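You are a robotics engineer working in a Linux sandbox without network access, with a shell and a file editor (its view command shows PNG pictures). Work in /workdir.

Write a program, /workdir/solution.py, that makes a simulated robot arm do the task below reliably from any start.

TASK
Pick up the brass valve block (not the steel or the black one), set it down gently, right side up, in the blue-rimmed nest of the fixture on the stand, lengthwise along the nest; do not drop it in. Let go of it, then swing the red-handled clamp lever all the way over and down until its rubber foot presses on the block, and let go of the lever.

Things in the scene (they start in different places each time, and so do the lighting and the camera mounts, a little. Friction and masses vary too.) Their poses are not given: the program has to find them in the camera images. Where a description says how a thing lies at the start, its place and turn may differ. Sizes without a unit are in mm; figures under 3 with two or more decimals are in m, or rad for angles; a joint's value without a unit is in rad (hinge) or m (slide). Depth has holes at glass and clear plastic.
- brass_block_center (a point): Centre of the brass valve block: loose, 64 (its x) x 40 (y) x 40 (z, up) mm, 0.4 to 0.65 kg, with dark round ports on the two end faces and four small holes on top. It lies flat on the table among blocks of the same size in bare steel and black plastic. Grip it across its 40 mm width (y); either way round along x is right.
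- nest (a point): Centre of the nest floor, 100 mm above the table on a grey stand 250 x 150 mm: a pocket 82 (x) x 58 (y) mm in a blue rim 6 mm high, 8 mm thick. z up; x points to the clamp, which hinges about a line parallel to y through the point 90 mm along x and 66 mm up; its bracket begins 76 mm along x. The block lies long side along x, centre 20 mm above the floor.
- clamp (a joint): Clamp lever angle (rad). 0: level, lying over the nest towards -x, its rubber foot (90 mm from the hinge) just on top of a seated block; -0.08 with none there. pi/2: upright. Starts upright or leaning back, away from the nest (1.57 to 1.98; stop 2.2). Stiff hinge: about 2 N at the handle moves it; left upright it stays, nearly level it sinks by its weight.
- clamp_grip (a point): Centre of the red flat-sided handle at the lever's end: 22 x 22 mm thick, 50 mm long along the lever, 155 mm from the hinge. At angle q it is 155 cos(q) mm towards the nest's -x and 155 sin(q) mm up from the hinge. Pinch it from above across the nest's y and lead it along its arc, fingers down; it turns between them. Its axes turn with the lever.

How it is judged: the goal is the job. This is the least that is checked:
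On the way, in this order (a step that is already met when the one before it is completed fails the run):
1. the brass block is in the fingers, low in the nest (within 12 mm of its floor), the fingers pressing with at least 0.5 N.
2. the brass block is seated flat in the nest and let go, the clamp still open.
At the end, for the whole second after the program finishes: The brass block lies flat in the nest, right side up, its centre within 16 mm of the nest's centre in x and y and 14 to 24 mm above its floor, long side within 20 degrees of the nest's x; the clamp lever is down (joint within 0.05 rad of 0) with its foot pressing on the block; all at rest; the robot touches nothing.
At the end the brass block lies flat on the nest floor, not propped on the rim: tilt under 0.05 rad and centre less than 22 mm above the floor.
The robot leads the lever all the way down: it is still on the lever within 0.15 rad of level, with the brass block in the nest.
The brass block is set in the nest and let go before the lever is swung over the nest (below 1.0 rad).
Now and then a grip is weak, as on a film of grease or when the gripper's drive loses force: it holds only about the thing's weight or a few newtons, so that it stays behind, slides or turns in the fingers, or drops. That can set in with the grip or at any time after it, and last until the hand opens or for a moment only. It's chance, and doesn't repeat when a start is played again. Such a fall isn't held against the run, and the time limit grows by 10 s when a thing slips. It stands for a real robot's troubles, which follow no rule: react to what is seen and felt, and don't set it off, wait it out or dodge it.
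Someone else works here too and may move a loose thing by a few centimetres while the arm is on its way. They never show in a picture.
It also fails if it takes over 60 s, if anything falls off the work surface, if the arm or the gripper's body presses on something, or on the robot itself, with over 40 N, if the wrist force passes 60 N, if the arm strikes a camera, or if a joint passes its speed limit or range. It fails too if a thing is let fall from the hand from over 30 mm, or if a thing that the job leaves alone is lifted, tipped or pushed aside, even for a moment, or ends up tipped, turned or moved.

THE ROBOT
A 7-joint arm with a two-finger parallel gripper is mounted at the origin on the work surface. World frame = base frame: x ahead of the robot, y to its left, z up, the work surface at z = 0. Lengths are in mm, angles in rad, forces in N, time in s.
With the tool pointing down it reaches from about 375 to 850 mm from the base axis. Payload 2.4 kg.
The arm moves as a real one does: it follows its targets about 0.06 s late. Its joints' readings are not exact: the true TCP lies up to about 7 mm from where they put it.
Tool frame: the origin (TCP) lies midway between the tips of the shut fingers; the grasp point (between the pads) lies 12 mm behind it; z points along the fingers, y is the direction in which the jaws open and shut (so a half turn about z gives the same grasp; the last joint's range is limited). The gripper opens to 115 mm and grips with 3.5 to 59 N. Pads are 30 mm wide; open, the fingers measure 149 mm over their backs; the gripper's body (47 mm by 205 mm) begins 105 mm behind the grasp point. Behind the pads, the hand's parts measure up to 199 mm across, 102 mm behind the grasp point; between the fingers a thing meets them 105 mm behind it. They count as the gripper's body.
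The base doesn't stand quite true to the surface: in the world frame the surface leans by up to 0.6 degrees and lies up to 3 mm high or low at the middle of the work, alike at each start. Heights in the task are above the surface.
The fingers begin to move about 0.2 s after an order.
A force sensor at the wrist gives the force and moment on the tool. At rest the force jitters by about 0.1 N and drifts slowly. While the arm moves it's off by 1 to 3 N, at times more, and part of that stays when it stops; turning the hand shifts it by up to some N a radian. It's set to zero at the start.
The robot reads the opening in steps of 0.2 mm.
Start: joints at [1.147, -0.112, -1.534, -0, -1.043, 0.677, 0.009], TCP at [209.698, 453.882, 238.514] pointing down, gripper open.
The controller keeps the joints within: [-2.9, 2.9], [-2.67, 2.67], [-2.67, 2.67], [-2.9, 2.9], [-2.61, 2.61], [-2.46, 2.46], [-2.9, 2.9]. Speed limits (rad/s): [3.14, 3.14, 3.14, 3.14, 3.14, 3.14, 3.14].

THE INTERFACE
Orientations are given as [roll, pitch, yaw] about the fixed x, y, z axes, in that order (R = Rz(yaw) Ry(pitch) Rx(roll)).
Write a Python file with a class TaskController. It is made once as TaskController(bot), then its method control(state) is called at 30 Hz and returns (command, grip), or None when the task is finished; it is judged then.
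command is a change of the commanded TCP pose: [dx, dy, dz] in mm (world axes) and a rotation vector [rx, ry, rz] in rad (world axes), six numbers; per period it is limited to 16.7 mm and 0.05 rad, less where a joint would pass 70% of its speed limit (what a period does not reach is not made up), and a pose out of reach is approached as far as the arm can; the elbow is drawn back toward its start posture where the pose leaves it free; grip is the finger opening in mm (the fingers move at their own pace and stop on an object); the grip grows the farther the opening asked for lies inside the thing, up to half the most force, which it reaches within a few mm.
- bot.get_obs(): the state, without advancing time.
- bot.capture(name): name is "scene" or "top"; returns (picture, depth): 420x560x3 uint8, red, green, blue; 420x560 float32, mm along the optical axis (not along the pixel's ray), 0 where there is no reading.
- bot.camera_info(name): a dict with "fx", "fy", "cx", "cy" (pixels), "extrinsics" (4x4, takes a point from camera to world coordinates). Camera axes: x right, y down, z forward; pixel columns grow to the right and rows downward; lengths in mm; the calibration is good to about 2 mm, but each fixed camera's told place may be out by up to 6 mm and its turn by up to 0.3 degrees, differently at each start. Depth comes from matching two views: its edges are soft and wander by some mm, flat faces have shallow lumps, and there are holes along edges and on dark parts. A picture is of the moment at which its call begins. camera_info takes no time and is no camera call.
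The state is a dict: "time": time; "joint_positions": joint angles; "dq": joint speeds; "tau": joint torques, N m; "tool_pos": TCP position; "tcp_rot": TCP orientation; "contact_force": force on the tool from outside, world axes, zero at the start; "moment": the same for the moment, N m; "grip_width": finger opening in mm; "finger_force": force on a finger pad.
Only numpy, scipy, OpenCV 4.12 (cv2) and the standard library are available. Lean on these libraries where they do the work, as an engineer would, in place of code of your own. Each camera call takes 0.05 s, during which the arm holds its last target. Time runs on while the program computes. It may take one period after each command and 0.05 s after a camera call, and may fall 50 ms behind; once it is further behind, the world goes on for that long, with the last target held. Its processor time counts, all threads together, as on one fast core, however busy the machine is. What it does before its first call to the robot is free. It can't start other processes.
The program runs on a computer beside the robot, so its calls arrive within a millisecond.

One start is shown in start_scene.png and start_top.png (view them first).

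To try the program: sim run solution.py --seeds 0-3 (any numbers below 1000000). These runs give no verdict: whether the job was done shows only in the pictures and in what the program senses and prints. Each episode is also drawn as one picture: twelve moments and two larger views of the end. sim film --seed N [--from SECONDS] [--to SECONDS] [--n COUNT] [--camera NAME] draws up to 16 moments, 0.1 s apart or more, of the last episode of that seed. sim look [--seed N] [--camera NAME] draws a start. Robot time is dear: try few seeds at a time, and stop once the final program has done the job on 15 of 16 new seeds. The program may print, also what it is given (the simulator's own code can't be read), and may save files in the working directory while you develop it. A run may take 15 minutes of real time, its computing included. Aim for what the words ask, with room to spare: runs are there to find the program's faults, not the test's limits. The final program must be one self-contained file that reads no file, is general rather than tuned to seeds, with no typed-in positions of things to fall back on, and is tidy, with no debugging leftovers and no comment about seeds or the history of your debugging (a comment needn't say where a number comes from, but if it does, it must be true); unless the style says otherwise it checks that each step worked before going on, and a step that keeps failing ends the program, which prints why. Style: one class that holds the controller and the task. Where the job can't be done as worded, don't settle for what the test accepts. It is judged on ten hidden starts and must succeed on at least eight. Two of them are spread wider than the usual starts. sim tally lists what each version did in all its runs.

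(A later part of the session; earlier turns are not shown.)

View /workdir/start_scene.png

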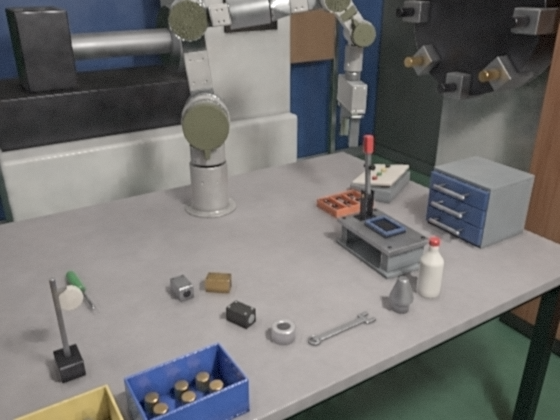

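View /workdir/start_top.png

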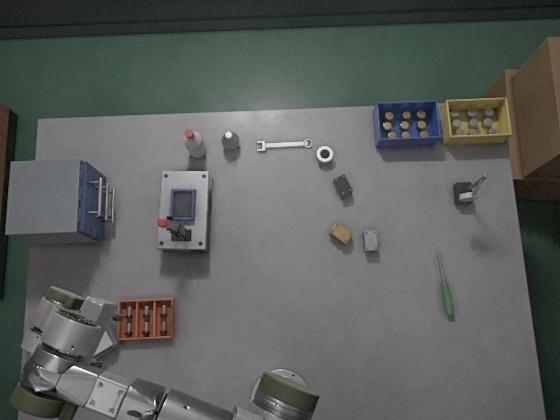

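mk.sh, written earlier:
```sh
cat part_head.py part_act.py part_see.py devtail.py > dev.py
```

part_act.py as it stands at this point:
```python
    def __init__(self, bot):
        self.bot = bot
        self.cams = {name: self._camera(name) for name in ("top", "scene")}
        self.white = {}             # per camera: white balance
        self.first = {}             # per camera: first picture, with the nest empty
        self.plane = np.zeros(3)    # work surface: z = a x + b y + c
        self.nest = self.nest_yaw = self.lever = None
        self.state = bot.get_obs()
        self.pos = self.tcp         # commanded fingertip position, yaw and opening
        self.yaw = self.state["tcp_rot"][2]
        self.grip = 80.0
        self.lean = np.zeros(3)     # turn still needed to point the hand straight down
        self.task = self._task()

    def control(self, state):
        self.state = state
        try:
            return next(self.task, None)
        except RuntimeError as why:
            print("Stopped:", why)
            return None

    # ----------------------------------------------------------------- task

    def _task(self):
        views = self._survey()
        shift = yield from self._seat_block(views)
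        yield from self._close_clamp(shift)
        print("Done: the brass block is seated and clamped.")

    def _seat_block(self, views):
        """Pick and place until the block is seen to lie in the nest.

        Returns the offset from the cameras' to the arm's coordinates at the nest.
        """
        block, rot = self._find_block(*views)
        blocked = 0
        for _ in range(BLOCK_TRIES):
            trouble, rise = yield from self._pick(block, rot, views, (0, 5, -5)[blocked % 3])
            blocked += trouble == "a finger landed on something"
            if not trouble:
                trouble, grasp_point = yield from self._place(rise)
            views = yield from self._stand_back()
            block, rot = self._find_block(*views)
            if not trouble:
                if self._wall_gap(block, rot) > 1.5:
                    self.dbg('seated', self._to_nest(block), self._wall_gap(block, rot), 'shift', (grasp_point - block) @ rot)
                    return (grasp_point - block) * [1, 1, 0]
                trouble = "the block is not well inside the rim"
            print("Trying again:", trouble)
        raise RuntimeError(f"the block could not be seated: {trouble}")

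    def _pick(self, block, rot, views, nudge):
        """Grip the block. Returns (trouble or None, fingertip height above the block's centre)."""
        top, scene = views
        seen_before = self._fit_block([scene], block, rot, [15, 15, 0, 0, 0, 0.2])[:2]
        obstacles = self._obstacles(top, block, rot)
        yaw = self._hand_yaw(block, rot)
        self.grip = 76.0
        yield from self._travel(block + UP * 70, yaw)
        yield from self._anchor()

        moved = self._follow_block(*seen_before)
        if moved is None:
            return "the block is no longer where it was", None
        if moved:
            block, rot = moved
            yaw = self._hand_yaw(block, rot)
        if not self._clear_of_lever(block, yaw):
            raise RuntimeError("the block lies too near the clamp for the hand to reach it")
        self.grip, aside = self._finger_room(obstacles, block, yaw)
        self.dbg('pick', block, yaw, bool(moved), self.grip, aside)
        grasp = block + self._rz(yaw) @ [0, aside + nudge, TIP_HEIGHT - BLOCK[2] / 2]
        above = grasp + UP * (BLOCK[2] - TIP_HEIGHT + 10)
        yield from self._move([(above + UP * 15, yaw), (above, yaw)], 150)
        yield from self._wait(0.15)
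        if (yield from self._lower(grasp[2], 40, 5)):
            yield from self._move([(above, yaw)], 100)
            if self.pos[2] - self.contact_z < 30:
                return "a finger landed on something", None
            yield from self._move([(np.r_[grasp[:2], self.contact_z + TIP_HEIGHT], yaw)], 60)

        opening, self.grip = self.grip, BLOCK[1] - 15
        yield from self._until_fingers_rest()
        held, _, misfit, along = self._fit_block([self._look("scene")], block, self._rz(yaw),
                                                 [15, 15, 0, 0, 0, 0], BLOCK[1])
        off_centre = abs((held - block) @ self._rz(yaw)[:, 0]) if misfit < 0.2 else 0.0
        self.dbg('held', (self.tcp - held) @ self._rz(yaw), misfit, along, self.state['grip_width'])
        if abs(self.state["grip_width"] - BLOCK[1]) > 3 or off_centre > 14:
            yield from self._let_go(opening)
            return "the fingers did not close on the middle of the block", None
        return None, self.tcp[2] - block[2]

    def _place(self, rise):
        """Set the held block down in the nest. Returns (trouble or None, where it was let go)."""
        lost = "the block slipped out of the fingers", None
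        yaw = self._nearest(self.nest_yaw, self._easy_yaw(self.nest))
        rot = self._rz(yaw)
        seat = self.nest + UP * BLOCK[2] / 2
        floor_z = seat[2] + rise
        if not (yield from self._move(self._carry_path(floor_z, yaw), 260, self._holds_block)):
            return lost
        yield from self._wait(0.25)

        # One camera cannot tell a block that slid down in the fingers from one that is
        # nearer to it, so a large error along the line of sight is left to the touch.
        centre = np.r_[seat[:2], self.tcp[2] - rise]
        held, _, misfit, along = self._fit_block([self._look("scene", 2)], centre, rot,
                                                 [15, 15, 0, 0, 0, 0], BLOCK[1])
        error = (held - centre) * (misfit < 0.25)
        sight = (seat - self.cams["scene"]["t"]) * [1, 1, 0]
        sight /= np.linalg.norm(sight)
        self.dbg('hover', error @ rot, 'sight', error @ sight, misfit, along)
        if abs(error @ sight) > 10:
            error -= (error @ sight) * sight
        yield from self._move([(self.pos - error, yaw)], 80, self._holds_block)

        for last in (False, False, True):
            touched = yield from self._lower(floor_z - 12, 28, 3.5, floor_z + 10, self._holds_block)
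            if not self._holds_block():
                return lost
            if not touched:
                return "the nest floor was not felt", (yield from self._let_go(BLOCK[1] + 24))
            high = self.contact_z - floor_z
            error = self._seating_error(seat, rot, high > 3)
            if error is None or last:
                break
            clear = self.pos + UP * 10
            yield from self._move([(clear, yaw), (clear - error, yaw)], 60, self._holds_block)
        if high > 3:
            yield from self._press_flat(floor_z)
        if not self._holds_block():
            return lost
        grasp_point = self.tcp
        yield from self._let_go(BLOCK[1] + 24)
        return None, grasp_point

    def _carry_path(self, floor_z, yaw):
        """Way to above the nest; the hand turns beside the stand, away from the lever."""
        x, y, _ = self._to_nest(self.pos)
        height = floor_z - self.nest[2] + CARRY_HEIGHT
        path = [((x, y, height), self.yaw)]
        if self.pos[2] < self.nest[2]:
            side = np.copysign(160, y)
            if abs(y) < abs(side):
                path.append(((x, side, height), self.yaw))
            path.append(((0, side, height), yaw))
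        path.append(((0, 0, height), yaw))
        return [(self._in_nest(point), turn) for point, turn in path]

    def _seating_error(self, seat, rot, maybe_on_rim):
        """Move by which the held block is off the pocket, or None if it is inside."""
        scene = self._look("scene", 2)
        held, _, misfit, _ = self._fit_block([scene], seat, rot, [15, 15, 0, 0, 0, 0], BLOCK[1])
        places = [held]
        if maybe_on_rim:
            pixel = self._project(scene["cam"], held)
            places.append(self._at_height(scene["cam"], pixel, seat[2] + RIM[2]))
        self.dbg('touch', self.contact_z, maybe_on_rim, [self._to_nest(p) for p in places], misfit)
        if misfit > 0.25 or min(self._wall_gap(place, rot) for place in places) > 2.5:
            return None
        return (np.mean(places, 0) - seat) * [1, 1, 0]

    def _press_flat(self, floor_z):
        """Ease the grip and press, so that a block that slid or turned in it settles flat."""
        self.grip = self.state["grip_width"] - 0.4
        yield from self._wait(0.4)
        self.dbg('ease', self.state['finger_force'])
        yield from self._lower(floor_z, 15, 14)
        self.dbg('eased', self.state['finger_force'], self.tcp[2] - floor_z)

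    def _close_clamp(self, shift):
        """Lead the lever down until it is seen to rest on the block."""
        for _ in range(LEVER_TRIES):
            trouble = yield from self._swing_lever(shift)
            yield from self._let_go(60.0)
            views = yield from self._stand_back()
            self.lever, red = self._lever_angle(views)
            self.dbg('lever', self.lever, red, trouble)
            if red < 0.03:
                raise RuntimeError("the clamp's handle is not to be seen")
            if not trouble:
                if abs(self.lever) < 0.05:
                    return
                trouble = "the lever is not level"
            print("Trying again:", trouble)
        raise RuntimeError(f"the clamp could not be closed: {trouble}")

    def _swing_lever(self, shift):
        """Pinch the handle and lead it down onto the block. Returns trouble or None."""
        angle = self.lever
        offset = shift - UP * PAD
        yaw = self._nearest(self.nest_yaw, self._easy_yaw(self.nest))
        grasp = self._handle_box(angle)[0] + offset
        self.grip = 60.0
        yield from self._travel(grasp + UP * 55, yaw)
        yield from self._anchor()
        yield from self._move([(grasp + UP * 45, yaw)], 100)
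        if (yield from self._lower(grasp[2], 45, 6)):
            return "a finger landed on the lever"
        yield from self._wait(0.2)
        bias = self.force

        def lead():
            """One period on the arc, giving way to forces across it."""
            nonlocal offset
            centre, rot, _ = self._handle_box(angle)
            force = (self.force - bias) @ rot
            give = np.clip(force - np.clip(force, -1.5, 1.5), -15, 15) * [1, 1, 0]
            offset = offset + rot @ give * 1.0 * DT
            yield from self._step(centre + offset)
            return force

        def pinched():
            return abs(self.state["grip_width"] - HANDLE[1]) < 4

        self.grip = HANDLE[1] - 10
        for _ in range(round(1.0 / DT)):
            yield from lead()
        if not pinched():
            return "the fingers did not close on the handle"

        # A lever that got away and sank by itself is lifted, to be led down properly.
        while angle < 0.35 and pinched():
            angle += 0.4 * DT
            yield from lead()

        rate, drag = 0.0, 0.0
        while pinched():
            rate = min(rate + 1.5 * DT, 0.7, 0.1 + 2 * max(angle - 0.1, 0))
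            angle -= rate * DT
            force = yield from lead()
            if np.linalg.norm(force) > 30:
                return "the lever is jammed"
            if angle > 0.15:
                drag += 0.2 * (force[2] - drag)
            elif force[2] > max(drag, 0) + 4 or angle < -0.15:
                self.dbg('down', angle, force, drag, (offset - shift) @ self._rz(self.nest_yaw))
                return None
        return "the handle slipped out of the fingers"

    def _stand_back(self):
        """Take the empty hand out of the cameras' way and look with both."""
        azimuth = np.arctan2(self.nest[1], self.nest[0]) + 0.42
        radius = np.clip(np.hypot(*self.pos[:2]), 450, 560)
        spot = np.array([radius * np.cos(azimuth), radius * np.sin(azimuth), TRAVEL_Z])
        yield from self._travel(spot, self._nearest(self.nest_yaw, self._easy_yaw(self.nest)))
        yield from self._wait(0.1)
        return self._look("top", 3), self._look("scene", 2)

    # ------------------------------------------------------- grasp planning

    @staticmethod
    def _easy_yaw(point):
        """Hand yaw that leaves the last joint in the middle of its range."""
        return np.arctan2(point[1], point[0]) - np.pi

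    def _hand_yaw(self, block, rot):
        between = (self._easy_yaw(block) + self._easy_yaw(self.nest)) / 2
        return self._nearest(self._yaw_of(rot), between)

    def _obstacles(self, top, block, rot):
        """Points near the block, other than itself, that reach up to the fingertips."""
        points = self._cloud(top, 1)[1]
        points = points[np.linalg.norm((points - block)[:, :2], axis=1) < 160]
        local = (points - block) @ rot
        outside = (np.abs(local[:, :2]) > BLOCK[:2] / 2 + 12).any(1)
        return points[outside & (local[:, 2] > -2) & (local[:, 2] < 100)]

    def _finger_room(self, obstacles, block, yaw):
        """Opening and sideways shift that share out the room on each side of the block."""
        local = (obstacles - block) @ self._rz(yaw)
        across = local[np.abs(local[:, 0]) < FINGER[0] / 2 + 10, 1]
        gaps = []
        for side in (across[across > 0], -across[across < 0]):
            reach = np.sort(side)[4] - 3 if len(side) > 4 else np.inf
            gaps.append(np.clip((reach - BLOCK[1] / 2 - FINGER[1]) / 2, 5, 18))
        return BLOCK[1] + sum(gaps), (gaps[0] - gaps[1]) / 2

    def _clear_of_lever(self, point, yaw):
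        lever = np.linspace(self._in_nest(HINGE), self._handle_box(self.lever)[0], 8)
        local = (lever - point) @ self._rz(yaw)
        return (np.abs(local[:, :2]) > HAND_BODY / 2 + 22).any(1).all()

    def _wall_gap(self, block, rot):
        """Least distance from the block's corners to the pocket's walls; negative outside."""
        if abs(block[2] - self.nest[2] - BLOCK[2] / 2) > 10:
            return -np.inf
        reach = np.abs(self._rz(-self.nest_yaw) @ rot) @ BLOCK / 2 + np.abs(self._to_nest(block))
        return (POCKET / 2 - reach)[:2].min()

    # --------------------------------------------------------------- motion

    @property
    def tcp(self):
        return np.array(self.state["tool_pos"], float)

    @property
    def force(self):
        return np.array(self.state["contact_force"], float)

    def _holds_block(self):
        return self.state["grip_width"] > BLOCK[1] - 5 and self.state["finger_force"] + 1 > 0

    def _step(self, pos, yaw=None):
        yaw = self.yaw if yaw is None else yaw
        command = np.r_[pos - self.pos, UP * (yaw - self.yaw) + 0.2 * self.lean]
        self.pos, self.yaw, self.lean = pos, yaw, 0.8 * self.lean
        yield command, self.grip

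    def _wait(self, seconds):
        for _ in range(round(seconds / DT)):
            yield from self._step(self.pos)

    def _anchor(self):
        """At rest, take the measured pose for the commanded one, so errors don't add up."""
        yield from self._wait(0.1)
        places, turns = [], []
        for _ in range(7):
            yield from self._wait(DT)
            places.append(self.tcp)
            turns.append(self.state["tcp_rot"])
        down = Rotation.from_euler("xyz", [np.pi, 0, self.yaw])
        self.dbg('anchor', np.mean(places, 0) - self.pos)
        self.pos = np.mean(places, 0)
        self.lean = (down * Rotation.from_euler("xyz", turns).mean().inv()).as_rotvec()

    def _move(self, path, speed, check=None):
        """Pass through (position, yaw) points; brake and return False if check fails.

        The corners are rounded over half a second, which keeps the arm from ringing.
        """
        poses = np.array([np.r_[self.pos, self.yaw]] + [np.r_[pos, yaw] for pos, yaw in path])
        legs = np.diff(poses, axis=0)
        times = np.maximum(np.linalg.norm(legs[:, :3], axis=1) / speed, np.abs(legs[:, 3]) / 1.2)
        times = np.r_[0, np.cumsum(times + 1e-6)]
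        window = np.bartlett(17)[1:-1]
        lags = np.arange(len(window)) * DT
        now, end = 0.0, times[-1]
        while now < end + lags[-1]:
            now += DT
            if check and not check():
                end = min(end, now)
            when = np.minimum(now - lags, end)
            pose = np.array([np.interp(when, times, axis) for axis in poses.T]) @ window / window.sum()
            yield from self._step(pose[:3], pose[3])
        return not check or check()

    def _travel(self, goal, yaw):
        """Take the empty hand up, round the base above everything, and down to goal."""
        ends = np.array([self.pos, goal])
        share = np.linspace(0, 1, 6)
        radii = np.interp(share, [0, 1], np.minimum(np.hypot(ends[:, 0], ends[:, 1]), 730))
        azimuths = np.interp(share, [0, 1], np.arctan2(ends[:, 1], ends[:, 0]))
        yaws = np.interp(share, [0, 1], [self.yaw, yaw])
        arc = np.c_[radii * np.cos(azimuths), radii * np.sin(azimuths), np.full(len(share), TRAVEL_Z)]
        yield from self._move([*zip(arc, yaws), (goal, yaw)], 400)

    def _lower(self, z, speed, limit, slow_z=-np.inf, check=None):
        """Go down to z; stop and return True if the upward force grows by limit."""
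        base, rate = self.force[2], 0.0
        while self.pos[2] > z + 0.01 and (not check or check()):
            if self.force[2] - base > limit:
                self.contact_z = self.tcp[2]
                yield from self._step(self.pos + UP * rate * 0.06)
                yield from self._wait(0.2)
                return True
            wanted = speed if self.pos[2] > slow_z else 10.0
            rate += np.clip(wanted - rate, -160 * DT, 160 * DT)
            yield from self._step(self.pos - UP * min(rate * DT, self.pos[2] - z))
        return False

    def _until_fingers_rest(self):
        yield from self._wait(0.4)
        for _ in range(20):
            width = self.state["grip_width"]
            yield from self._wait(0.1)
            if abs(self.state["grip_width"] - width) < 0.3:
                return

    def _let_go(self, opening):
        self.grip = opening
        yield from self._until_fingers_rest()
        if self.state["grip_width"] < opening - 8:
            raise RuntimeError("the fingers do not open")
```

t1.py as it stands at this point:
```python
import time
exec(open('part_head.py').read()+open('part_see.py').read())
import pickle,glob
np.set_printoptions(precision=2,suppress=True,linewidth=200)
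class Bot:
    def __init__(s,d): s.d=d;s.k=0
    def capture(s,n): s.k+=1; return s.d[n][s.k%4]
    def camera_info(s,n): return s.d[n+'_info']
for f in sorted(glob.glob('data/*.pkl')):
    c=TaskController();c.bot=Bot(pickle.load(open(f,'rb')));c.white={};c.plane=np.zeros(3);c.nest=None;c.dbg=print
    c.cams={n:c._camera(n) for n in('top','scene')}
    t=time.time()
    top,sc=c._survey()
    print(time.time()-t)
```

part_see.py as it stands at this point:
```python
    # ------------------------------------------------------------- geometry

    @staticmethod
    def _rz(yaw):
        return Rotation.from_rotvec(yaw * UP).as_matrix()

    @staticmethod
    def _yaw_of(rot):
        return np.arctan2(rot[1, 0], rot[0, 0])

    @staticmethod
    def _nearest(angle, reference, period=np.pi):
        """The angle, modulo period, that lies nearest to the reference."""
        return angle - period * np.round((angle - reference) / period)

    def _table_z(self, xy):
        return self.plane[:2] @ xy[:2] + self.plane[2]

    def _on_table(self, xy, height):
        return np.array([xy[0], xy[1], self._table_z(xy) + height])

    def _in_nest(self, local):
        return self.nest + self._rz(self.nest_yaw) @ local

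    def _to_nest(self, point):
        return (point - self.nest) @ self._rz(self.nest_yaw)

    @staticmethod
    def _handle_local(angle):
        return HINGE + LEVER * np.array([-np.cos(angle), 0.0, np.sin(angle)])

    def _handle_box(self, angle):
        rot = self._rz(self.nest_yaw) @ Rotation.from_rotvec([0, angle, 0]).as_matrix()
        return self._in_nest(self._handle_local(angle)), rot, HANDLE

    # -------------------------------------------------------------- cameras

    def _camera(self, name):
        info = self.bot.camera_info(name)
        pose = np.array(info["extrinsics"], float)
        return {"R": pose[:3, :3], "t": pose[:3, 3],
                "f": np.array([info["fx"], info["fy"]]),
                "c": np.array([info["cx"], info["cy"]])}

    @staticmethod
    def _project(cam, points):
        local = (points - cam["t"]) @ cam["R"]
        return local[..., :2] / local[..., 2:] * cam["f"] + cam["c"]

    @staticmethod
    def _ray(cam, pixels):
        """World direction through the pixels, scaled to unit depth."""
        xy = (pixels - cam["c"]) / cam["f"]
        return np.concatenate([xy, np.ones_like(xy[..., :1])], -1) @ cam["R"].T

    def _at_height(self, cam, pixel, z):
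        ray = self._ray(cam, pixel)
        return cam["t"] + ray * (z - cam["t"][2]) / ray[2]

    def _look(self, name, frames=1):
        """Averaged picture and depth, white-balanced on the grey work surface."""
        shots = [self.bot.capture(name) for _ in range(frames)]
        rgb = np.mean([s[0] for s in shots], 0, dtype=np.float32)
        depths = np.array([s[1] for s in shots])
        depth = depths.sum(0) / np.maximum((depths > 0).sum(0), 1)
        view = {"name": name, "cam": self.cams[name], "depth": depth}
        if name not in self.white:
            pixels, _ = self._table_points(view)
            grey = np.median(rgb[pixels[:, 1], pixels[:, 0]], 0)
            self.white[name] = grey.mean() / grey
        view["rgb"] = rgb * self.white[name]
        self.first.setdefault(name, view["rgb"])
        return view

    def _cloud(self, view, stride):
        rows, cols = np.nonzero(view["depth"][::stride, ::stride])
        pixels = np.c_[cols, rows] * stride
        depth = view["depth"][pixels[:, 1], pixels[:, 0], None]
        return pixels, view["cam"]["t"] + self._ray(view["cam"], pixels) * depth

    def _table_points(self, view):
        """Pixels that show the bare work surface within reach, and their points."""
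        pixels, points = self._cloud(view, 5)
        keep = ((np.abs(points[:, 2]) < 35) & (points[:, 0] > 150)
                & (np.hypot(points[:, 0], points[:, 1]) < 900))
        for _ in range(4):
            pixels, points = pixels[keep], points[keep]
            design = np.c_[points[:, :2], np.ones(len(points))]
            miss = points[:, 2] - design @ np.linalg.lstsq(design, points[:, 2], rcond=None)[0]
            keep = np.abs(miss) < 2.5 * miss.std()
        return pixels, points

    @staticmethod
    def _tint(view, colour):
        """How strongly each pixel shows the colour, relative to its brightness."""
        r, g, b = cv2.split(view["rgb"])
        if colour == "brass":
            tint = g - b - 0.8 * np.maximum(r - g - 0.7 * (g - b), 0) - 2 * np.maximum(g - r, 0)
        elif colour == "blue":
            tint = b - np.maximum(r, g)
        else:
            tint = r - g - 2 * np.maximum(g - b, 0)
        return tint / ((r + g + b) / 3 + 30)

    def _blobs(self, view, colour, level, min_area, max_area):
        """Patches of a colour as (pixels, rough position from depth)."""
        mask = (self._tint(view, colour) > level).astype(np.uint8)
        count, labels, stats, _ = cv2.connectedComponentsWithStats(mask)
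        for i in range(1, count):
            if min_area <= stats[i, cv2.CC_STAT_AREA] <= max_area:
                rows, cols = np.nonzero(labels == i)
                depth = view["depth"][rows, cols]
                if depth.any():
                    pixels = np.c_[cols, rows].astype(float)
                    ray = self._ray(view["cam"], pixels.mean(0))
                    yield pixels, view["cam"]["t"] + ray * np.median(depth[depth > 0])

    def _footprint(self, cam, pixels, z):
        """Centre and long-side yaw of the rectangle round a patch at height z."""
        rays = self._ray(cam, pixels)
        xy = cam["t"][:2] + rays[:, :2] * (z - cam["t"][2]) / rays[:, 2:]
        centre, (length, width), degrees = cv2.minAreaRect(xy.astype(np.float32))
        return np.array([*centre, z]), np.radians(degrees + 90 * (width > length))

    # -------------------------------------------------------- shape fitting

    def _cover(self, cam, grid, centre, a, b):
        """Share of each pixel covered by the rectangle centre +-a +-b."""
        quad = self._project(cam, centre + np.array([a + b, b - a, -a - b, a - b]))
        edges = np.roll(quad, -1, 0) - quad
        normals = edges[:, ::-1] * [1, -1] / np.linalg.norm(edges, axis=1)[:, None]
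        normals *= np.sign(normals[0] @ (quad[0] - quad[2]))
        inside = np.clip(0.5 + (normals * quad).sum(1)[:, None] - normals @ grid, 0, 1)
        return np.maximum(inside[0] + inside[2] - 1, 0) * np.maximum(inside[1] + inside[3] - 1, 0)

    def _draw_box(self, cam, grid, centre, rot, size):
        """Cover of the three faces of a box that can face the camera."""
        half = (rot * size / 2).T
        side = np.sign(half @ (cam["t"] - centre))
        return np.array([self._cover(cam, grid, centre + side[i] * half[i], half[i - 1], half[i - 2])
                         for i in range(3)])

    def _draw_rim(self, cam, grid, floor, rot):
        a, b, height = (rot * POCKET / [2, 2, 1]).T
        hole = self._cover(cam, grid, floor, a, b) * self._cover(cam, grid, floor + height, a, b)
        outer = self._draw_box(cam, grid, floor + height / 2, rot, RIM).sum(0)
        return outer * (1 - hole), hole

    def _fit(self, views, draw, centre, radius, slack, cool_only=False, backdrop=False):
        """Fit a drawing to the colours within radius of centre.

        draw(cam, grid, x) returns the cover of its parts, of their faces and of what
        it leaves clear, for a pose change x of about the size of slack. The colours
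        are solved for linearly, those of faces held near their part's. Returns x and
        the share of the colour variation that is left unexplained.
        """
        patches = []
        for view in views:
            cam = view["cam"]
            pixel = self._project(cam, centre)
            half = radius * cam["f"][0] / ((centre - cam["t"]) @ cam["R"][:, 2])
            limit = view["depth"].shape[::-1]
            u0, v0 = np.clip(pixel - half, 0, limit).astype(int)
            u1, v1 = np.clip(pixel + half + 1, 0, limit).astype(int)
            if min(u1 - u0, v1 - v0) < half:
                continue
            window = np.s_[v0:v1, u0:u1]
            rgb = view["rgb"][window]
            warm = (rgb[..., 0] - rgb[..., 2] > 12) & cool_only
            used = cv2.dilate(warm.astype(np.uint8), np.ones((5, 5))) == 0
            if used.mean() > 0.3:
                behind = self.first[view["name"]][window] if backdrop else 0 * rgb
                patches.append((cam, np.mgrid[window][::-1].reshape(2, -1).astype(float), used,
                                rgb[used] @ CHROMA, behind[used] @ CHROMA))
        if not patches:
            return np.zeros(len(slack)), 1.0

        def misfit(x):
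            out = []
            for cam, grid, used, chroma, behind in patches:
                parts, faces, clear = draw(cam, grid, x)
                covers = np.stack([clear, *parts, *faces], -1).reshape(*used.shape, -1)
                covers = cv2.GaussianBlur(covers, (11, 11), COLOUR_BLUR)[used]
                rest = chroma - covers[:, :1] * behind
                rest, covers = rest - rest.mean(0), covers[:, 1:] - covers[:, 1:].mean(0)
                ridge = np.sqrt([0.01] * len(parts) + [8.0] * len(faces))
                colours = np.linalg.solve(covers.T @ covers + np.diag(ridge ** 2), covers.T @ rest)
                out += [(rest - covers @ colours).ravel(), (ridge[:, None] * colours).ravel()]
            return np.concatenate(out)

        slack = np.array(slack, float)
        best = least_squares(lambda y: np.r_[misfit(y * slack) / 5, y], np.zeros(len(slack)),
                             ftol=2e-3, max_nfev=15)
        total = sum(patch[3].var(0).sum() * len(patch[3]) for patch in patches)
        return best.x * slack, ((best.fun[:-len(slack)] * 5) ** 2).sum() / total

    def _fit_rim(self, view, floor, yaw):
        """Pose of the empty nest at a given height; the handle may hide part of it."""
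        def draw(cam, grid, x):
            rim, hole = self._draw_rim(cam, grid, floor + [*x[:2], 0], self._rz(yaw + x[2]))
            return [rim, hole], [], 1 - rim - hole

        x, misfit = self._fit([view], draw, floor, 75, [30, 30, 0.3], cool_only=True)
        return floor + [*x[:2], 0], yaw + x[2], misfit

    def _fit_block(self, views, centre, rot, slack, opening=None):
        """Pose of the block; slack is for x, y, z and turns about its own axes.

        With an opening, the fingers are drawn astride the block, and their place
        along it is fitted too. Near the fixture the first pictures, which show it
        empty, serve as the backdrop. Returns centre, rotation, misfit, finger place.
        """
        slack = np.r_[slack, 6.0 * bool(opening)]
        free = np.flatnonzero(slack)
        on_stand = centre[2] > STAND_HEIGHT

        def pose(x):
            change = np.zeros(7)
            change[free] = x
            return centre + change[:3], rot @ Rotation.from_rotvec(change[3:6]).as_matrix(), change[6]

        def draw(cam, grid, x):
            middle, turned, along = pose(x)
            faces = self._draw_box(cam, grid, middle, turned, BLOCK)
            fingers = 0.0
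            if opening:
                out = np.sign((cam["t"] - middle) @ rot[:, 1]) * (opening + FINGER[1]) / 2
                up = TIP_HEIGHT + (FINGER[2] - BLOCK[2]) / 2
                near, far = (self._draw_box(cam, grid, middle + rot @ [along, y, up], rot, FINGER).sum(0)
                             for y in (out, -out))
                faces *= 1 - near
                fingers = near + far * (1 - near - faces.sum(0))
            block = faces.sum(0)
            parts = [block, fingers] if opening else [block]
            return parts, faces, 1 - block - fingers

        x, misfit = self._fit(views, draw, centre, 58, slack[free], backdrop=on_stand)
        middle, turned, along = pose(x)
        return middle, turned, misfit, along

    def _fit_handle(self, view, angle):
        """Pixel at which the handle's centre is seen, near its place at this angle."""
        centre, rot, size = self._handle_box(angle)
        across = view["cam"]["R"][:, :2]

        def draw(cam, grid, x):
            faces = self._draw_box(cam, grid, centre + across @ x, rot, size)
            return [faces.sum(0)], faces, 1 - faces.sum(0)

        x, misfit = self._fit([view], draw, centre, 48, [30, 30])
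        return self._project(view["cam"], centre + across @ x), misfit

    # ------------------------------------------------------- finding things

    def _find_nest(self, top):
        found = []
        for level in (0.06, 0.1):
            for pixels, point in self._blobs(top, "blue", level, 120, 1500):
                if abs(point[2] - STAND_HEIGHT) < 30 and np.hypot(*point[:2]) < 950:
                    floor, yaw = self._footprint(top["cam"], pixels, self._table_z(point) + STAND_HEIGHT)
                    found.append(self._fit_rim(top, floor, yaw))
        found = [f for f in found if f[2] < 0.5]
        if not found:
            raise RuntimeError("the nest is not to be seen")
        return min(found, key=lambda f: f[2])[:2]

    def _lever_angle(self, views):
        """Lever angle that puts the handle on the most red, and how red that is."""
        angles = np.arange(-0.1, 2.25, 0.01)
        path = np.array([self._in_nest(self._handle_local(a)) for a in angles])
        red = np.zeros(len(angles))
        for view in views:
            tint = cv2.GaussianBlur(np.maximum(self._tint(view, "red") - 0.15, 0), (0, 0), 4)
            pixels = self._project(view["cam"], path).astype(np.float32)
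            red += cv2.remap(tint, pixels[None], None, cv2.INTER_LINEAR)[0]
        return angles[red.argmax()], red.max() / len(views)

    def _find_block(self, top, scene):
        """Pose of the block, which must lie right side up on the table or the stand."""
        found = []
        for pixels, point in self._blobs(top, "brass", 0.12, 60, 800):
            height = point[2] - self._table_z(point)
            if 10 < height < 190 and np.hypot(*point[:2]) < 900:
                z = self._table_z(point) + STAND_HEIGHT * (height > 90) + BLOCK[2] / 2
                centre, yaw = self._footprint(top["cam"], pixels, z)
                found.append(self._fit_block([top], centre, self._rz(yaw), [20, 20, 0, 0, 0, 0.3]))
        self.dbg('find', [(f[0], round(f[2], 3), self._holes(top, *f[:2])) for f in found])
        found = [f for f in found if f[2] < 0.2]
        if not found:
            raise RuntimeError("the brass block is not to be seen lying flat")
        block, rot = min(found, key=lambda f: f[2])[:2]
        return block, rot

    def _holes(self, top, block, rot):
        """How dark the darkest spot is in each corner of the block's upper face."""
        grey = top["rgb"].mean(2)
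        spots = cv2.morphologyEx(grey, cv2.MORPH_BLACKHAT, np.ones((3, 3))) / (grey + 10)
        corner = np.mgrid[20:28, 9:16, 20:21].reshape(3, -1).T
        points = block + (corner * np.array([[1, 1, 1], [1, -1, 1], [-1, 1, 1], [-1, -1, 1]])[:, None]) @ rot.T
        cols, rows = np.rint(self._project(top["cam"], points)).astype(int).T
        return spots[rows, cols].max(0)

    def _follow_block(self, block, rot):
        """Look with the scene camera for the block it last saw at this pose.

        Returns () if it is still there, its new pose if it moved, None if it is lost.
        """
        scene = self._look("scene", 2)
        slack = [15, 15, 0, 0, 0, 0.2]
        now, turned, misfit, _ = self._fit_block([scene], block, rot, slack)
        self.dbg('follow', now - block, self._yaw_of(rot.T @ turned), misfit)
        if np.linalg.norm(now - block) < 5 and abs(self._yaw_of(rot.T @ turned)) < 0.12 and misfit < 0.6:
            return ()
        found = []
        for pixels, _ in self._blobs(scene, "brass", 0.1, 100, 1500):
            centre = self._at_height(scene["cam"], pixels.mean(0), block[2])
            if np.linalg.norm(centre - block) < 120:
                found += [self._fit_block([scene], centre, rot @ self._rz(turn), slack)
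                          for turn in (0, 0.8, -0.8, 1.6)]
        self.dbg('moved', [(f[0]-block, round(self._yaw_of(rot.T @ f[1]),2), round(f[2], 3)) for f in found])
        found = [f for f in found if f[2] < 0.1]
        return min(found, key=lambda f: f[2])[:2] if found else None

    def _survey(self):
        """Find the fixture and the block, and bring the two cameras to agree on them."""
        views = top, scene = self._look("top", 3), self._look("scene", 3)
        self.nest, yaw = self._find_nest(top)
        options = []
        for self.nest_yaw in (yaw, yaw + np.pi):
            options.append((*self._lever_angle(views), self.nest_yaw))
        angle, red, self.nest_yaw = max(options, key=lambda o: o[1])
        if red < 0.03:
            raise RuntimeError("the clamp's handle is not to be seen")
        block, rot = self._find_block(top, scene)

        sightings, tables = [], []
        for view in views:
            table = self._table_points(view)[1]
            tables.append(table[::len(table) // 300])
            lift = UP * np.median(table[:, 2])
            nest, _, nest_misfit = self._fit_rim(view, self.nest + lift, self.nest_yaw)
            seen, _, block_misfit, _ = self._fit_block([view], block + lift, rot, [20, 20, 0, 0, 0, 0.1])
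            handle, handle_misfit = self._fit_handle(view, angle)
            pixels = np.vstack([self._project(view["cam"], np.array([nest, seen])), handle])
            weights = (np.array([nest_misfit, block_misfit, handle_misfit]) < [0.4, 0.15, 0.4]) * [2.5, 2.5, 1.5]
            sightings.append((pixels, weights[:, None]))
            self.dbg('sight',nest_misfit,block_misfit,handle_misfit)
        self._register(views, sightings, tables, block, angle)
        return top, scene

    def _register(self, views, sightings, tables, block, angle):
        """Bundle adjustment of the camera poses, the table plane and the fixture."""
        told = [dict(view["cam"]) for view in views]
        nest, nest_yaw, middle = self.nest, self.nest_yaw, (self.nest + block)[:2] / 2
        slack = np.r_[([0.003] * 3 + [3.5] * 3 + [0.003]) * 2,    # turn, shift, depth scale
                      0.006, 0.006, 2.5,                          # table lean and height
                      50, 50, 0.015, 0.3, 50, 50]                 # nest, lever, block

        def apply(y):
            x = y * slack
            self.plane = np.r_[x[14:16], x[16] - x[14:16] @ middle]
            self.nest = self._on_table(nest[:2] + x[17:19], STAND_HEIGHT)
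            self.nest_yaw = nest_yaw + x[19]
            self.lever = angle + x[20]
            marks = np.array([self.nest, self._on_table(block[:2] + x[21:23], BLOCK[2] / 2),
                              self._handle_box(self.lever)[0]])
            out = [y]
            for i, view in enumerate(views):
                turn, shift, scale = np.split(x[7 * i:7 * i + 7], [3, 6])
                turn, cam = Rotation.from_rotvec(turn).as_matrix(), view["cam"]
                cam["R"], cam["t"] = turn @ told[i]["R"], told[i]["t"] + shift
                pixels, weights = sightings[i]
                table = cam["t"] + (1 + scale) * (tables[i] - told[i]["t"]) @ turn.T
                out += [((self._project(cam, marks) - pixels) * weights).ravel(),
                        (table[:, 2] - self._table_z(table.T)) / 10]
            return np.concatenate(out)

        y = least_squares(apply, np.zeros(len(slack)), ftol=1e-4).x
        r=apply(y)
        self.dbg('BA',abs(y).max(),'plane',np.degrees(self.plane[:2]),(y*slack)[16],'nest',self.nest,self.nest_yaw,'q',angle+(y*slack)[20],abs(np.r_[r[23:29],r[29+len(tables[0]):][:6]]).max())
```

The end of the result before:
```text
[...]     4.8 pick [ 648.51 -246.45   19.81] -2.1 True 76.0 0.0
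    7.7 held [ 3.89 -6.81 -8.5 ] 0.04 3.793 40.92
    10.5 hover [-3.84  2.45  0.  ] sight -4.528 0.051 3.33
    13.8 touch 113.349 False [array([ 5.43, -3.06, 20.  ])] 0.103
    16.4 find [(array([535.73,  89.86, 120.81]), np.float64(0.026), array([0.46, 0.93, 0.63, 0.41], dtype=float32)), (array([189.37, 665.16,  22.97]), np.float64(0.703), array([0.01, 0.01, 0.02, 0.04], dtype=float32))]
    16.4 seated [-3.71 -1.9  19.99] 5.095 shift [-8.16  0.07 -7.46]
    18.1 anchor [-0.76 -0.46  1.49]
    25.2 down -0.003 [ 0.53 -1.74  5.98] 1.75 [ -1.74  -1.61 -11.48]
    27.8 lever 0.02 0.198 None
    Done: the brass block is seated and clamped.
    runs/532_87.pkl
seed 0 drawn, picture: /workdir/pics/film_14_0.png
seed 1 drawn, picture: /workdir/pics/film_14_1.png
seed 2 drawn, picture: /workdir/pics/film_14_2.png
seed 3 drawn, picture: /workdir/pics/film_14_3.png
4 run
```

```bash
cd /workdir; python3 pl.py runs/618_265.pkl
```

View /workdir/pics/plot.png

View /workdir/pics/film_14_3.png

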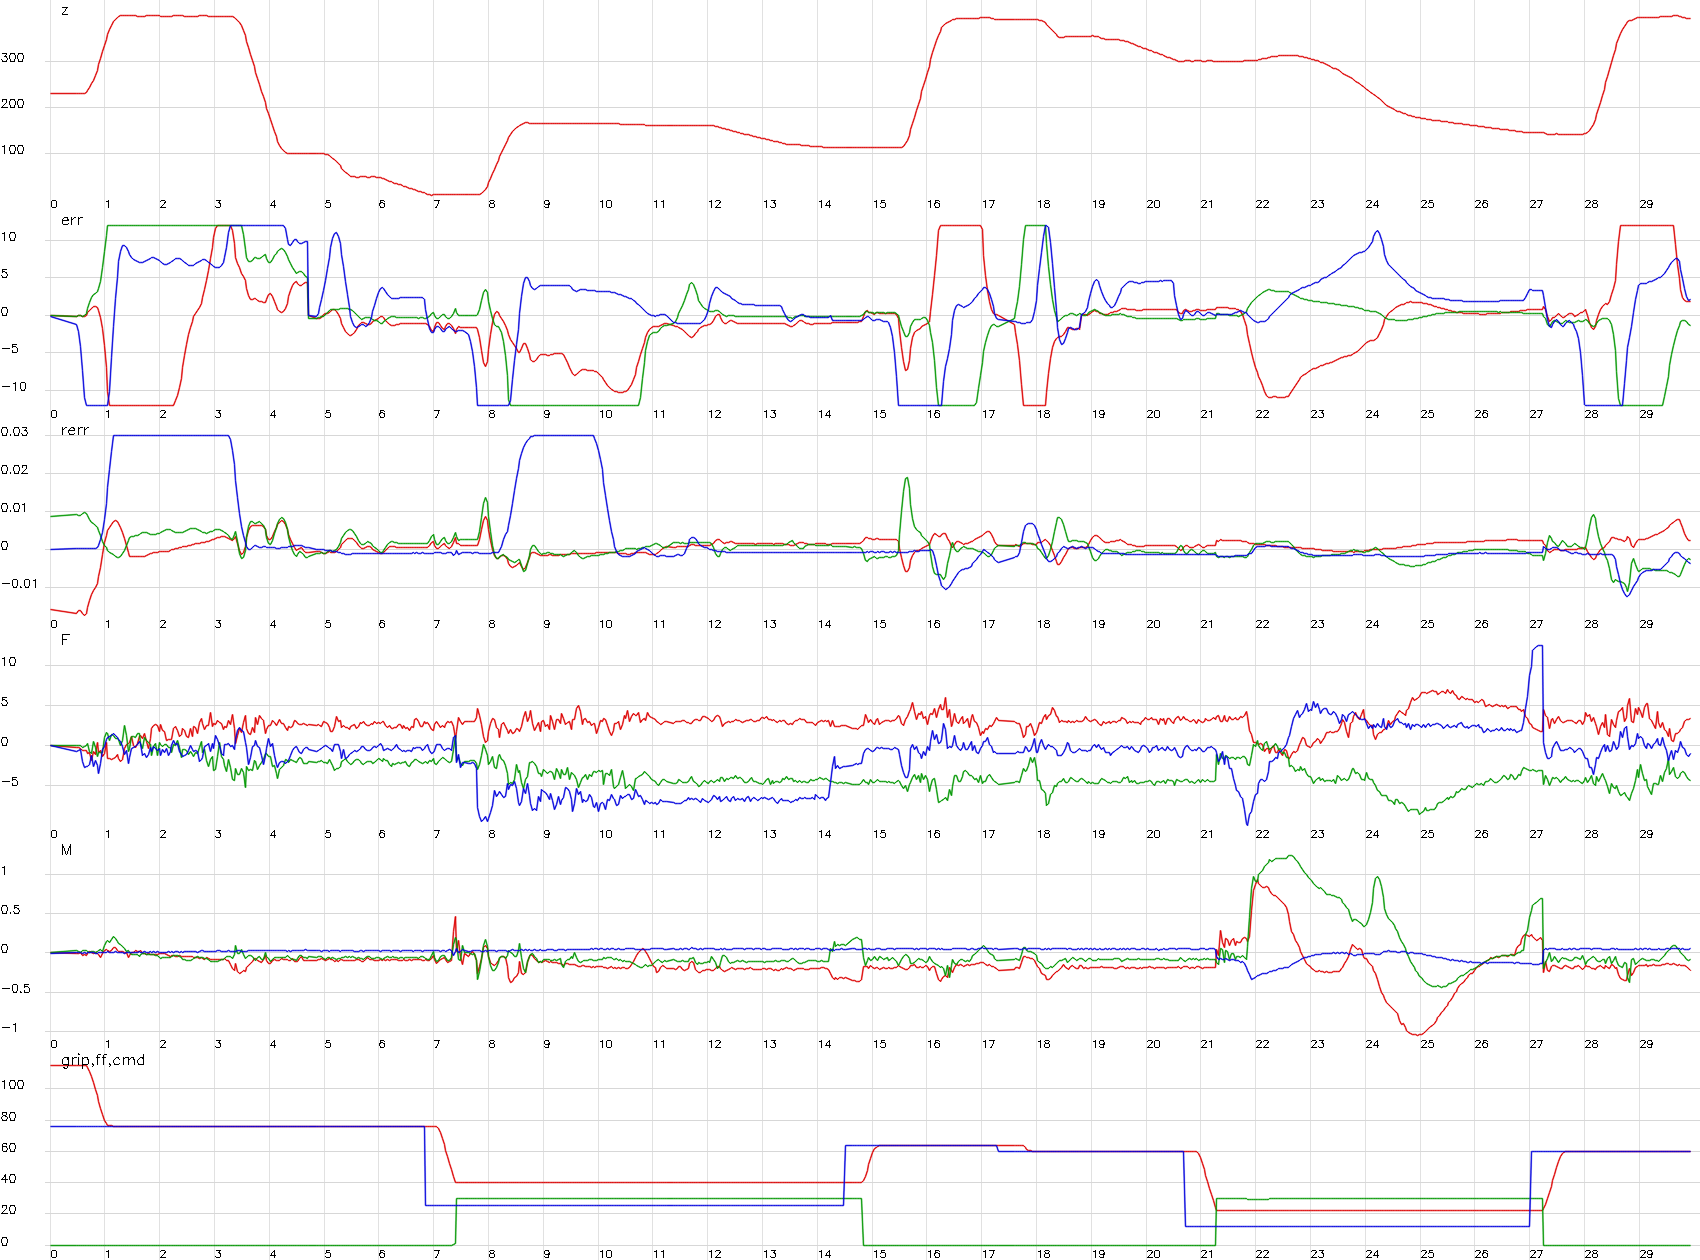

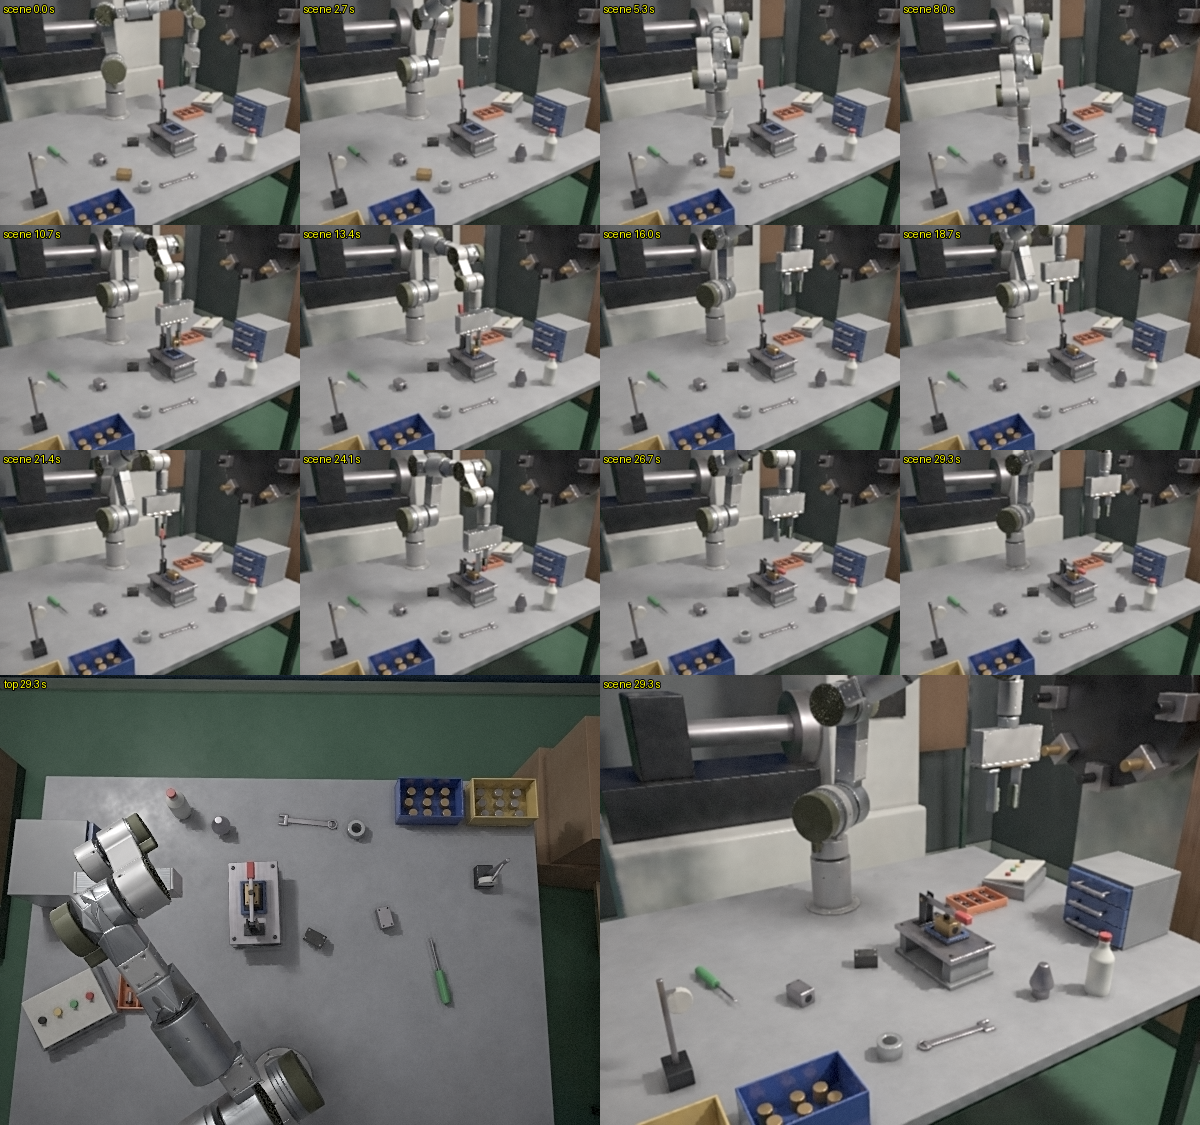

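```bash
cd /workdir; python3 - <<'E'
s=open('part_act.py').read()
s=s.replace(''' and self.state["finger_force"] + 1 > 0''','')
s=s.replace('''        self.dbg('pick',''','''        if moved and self.grip < 70:
            return "the block was moved close to something", None
        self.dbg('pick',''')
s=s.replace("max(angle - 0.1, 0))","max(angle - 0.13, 0))").replace("if angle > 0.15:","if angle > 0.2:").replace("angle < -0.15","angle < -0.2")
open('part_act.py','w').write(s)
s=open('part_see.py').read()
s=s.replace('''        block, rot = min(found, key=lambda f: f[2])[:2]
''','''        block, rot = min(found, key=lambda f: f[2])[:2]
        if np.median(self._holes(top, block, rot)) < 0.12:
            raise RuntimeError("the brass block does not lie right side up")
''')
s=s.replace("round(f[2], 3)","float(round(f[2], 3))").replace("round(self._yaw_of(rot.T @ f[1]),2)","float(round(self._yaw_of(rot.T @ f[1]),2))")
s=s.replace("self._holes(top, *f[:2])) for f in found]","float(np.median(self._holes(top, *f[:2])).round(2))) for f in found if f[2]<.5]")
s=s.replace("            self.dbg('sight',nest_misfit,block_misfit,handle_misfit)\n","")
open('part_see.py','w').write(s)
E
sh mk.sh; sim run dev.py --seeds 4-11 | grep -v -e anchor -e drawn -e '0.0 find'
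```

```text
seed 4: ran (28.88 s, 0.2 s of it while the program computed)
  peaks (forces smoothed over 0.04 s; joint_speed as a share of its limit): {'wrist_N': 10.39, 'joint_speed': 0.44}
  printed:
    0.0 BA 1.315 plane [-0.15  0.22] 1.626 nest [538.94 110.87 102.08] 2.852 q 1.778 0.689
    4.2 follow [-0.08 -0.13  0.  ] -0.0 0.033
    4.2 pick [ 558.74 -121.5    21.14] -2.585 False 76.0 0.0
    7.0 held [  1.52  -5.   -10.13] 0.088 -0.235 39.835
    9.7 hover [-6.6   0.71  0.  ] sight -6.436 0.027 10.698
    13.0 touch 112.054 False [array([ 4.4 , -3.59, 20.  ])] 0.045
    15.6 find [(array([534.91, 114.64, 122.09]), 0.022, 0.49000000953674316)]
    15.6 seated [ 4.94 -2.46 20.02] 4.039 shift [  2.3    2.52 -10.04]
    24.6 down -0.015 [-1.45 -1.52  9.74] 2.571 [ -1.74  -0.91 -12.53]
    27.3 lever 0.02 0.207 None
    Done: the brass block is seated and clamped.
    runs/538_110.pkl
seed 5: ran (38.74 s, 0.23 s of it while the program computed)
  peaks (forces smoothed over 0.04 s; joint_speed as a share of its limit): {'wrist_N': 9.59, 'joint_speed': 0.65}
  printed:
    0.0 BA 1.071 plane [-0.11  0.13] 1.284 nest [607.64 135.93 101.44] 2.984 q 1.658 0.513
    4.3 follow [ 0.59 -0.14  0.  ] -0.0 0.022
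    4.3 pick [ 392.14 -201.3    21.11] -1.895 False 76.0 0.0
    7.1 held [  2.21  -9.79 -10.54] 0.04 5.288 39.835
    10.6 find [(array([ 395.7, -202.6,   21.1]), 0.011, 0.5699999928474426)]
    Trying again: the block slipped out of the fingers
    13.7 follow [-0.03  0.24  0.  ] 0.003 0.025
    13.7 pick [ 395.7 -202.6   21.1] -1.906 False 76.0 0.0
    16.4 held [ 1.54 -9.47 -9.78] 0.031 4.337 39.835
    19.6 hover [-8.47  4.2   0.  ] sight -9.426 0.077 6.928
    22.9 touch 112.002 False [array([ 0.45, -1.98, 20.  ])] 0.079
    25.6 find [(array([606.22, 139.11, 121.45]), 0.087, 0.5299999713897705)]
    25.6 seated [ 1.9  -2.92 20.01] 5.155 shift [ 7.71 -0.79 -9.47]
    34.4 down -0.016 [-0.99 -1.28  9.59] 2.573 [ -2.86  -1.55 -11.37]
    37.1 lever 0.01 0.184 None
    Done: the brass block is seated and clamped.
    runs/607_135.pkl
seed 6: ran (30.68 s, 0.17 s of it while the program computed)
  peaks (forces smoothed over 0.04 s; joint_speed as a share of its limit): {'wrist_N': 9.37, 'joint_speed': 0.29}
  printed:
    0.0 BA 0.996 plane [0.04 0.16] 1.116 nest [601.23 242.76 101.94] 3.056 q 1.622 0.618
    4.7 follow [-0.37  0.08  0.  ] -0.003 0.074
    4.7 pick [ 461.37 -318.26   20.28] -3.621 False 76.0 0.0
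    7.6 held [  4.12  -2.65 -10.1 ] 0.075 28.989 39.835
    11.2 hover [3.59 2.74 0.  ] sight 1.155 0.073 -1.766
    14.4 touch 111.935 False [array([-1.53, -2.04, 20.  ])] 0.147
    17.1 find [(array([600.62, 246.3 , 121.94]), 0.024, 0.4099999964237213)]
    17.1 seated [ 0.91 -3.47 20.  ] 4.57 shift [ -3.89   0.94 -10.  ]
    26.3 down -0.047 [-2.01 -1.59  8.56] 2.209 [ -1.22   0.15 -13.81]
    29.1 lever -0.0 0.157 None
    Done: the brass block is seated and clamped.
    runs/601_242.pkl
seed 7: stopped at 56.08 s: the program stopped with an error, or used up its computing time (56.08 s, 0.22 s of it while the program computed)
  peaks (forces smoothed over 0.04 s; joint_speed as a share of its limit): {'wrist_N': 8.89, 'joint_speed': 0.4}
  printed:
    Traceback (most recent call last):
      File "/workdir/dev.py", line 829, in control
        _pk.dump(dict(log=s.log,shots=s.bot.shots,cams=s.cams,white=s.white,plane=s.plane,nest=s.nest,nest_yaw=s.nest_yaw),open(k,'wb'))
        ~~~~~~~~^^^^^^^^^^^^^^^^^^^^^^^^^^^^^^^^^^^^^^^^^^^^^^^^^^^^^^^^^^^^^^^^^^^^^^^^^^^^^^^^^^^^^^^^^^^^^^^^^^^^^^^^^^^^^^^^^^^^^^^^
    OSError: [Errno 27] File too large
    0.0 BA 0.793 plane [-0.06  0.27] 1.84 nest [599.36 127.44 102.73] 2.952 q 1.939 0.488
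    4.6 follow [ 0.08 -0.06  0.  ] -0.005 0.027
    4.6 pick [ 546.17 -255.37   20.97] -2.628 False 76.0 0.0
    7.4 held [ -1.68  -1.13 -10.  ] 0.083 -2.358 39.835
    10.3 hover [ 3.3  -0.01  0.  ] sight 2.87 0.11 -1.345
    13.5 touch 112.402 False [array([ 7.01, -4.5 , 20.  ])] 0.139
    15.7 touch 112.325 False [array([ 5.14, -2.21, 20.  ])] 0.148
    18.4 find [(array([607.95, 123.48, 122.7 ]), 0.022, 0.47999998927116394)]
    Trying again: the block is not well inside the rim
    20.6 follow [-0.13  0.07  0.  ] -0.001 0.049
    20.6 pick [607.95 123.48 122.7 ] -3.329 False 76.0 0.0
    23.4 held [-14.71   7.56  -9.97] 0.138 -1.571 39.835
    26.2 find [(array([608.08, 125.32, 122.71]), 0.021, 0.550000011920929)]
    Trying again: the fingers did not close on the middle of the block
    28.4 follow [-0.14  0.05  0.  ] -0.015 0.05
    28.4 pick [608.08 125.32 122.71] -3.327 False 76.0 0.0
    31.1 held [-16.23   7.53  -9.88] 0.15 -2.916 39.835
    33.9 find [(array([608.14, 126.54, 122.71]), 0.022, 0.7200000286102295)]
    Trying again: the fingers did not close on the middle of the block
    36.2 follow [ 0.1  -0.11  0.  ] 0.001 0.055
    36.2 pick [608.14 126.54 122.71] -3.325 False 76.0 0.0
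    39.0 held [-15.41   7.68  -9.89] 0.151 -2.03 39.835
    41.7 find [(array([608.14, 127.62, 122.72]), 0.021, 0.6399999856948853)]
    Trying again: the fingers did not close on the middle of the block
    43.9 follow [-0.   -0.02  0.  ] 0.002 0.056
    43.9 pick [608.14 127.62 122.72] -3.308 False 76.0 0.0
    46.6 held [-13.16   6.11  -9.81] 0.143 -2.432 39.835
    47.7 hover [2.44 0.53 0.  ] sight 1.861 0.116 -2.959
    50.9 touch 112.914 False [array([ 8.11, -5.06, 20.  ])] 0.138
    53.1 touch 112.866 False [array([ 4.06, -2.21, 20.  ])] 0.146
    55.8 find [(array([609.39, 122.58, 122.7 ]), 0.022, 0.44999998807907104)]
    Trying again: the block is not well inside the rim
    Stopped: the block could not be seated: the block is not well inside the rim
    runs/599_127.pkl
seed 8: ran (30.43 s, 0.25 s of it while the program computed)
  peaks (forces smoothed over 0.04 s; joint_speed as a share of its limit): {'wrist_N': 10.46, 'joint_speed': 0.29}; upsets: ['brass_block was moved 16 mm at 3.8 s']
  printed:
    0.0 BA 0.964 plane [0.  0.2] 1.013 nest [617.94 122.05 101.67] 3.343 q 1.728 0.963
    4.5 follow [ 8.41 12.32  0.  ] -0.007 0.047
    4.5 moved [(array([ 8.36, 12.52, -0.  ]), -0.01, 0.048), (array([10.33, 19.36, -0.  ]), 1.32, 0.128), (array([ 8.13, 12.53, -0.  ]), -0.02, 0.048), (array([ 9.63, 19.69, -0.  ]), 1.39, 0.127)]
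    4.5 pick [ 443.22 -243.19   20.37] -4.197 True 76.0 0.0
    7.4 held [  4.15   8.03 -10.23] 0.104 -5.75 40.765
    10.5 hover [4.81 2.38 0.  ] sight 1.211 0.099 -9.266
    13.8 touch 110.887 False [array([ 5.28, -3.65, 20.  ])] 0.136
    16.5 find [(array([618.56, 120.7 , 121.66]), 0.019, 0.47999998927116394)]
    16.5 seated [-0.34  1.45 19.99] 5.732 shift [  3.81   3.39 -10.79]
    26.1 down -0.069 [-0.55 -1.23  8.16] 1.719 [ -2.28   0.26 -14.07]
    28.9 lever -0.0 0.193 None
    Done: the brass block is seated and clamped.
    runs/617_122.pkl
seed 9: ran (29.95 s, 0.3 s of it while the program computed)
  peaks (forces smoothed over 0.04 s; joint_speed as a share of its limit): {'wrist_N': 11.05, 'joint_speed': 0.44}; upsets: ['brass_block was moved 22 mm at 3.1 s']
  printed:
    0.0 BA 1.467 plane [-0.09  0.35] 0.955 nest [644.61 228.69 101.58] 3.33 q 1.858 0.526
    3.9 follow [-18.75 -10.39   0.  ] -0.076 0.028
    3.9 moved [(array([-18.9 , -11.23,  -0.  ]), -0.0, 0.026), (array([-19.  , -11.36,  -0.  ]), 0.03, 0.026), (array([-19.  , -11.02,  -0.  ]), -0.03, 0.026), (array([-18.51,  -9.8 ,  -0.  ]), 2.91, 0.031)]
    3.9 pick [475.03 -25.52  20.35] -1.74 True 76.0 0.0
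    6.8 held [  3.15  -5.32 -10.36] 0.081 -4.333 39.835
    9.8 hover [ 4.05 -8.35  0.  ] sight 9.171 0.029 -4.236
    13.1 touch 110.19 False [array([-1.58, -0.79, 20.  ])] 0.093
    16.0 find [(array([650.23, 226.2 , 121.55]), 0.027, 0.4699999988079071)]
    16.0 seated [-5.06  3.5  19.97] 3.359 shift [ -1.67  -5.41 -11.31]
    25.5 down -0.05 [-0.91 -2.4   8.85] 2.673 [ -3.28  -1.51 -12.18]
    28.3 lever -0.01 0.148 None
    Done: the brass block is seated and clamped.
    runs/644_228.pkl
seed 10: ran (30.81 s, 0.19 s of it while the program computed)
  peaks (forces smoothed over 0.04 s; joint_speed as a share of its limit): {'wrist_N': 12.83, 'joint_speed': 0.28}
  printed:
    0.0 BA 1.22 plane [-0.13  0.42] 0.362 nest [518.75 196.53 102.21] 2.898 q 1.815 0.479
    4.9 follow [ 0.6  -0.17  0.  ] 0.002 0.03
    4.9 pick [ 371.49 -356.52   18.51] -4.341 False 76.0 0.0
    7.7 held [ -1.14   4.8  -10.24] 0.056 2.619 39.835
    11.3 hover [  3.14 -11.07   0.  ] sight 7.587 0.071 9.861
    14.7 touch 110.032 False [array([-4.9,  0.6, 20. ])] 0.091
    17.4 find [(array([521.82, 191.87, 122.17]), 0.022, 0.5400000214576721)]
    17.4 seated [-4.11  3.78 19.96] 4.765 shift [  1.59   7.35 -12.16]
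    26.6 down -0.026 [-1.01 -1.84  7.91] 2.933 [ -2.57   0.51 -12.07]
    29.3 lever -0.0 0.101 None
    Done: the brass block is seated and clamped.
    runs/518_196.pkl
seed 11: ran (30.41 s, 0.16 s of it while the program computed)
  peaks (forces smoothed over 0.04 s; joint_speed as a share of its limit): {'wrist_N': 9.78, 'joint_speed': 0.3}
  printed:
    0.0 BA 0.862 plane [-0.29  0.16] 0.45 nest [594.66 165.97 101.17] 2.816 q 1.892 0.765
    4.9 follow [-0.29  0.05  0.  ] -0.001 0.029
    4.9 pick [ 619.71 -321.86   19.67] -2.84 False 76.0 0.0
    7.7 held [ 5.54 -4.01 -8.9 ] 0.042 9.69 39.835
    11.0 hover [-1.93  4.76  0.  ] sight -3.603 0.052 2.104
    14.2 touch 113.159 False [array([ 0.85, -6.29, 20.  ])] 0.063
    16.9 find [(array([594.56, 170.59, 121.19]), 0.023, 0.4300000071525574)]
    16.9 seated [ 1.57 -4.34 20.01] 4.555 shift [ 1.1   0.29 -7.98]
    26.1 down -0.019 [-1.06 -0.92  7.64] 2.716 [ -3.17  -1.38 -11.31]
    28.9 lever -0.0 0.19 None
    Done: the brass block is seated and clamped.
    runs/594_165.pkl
8 run
```

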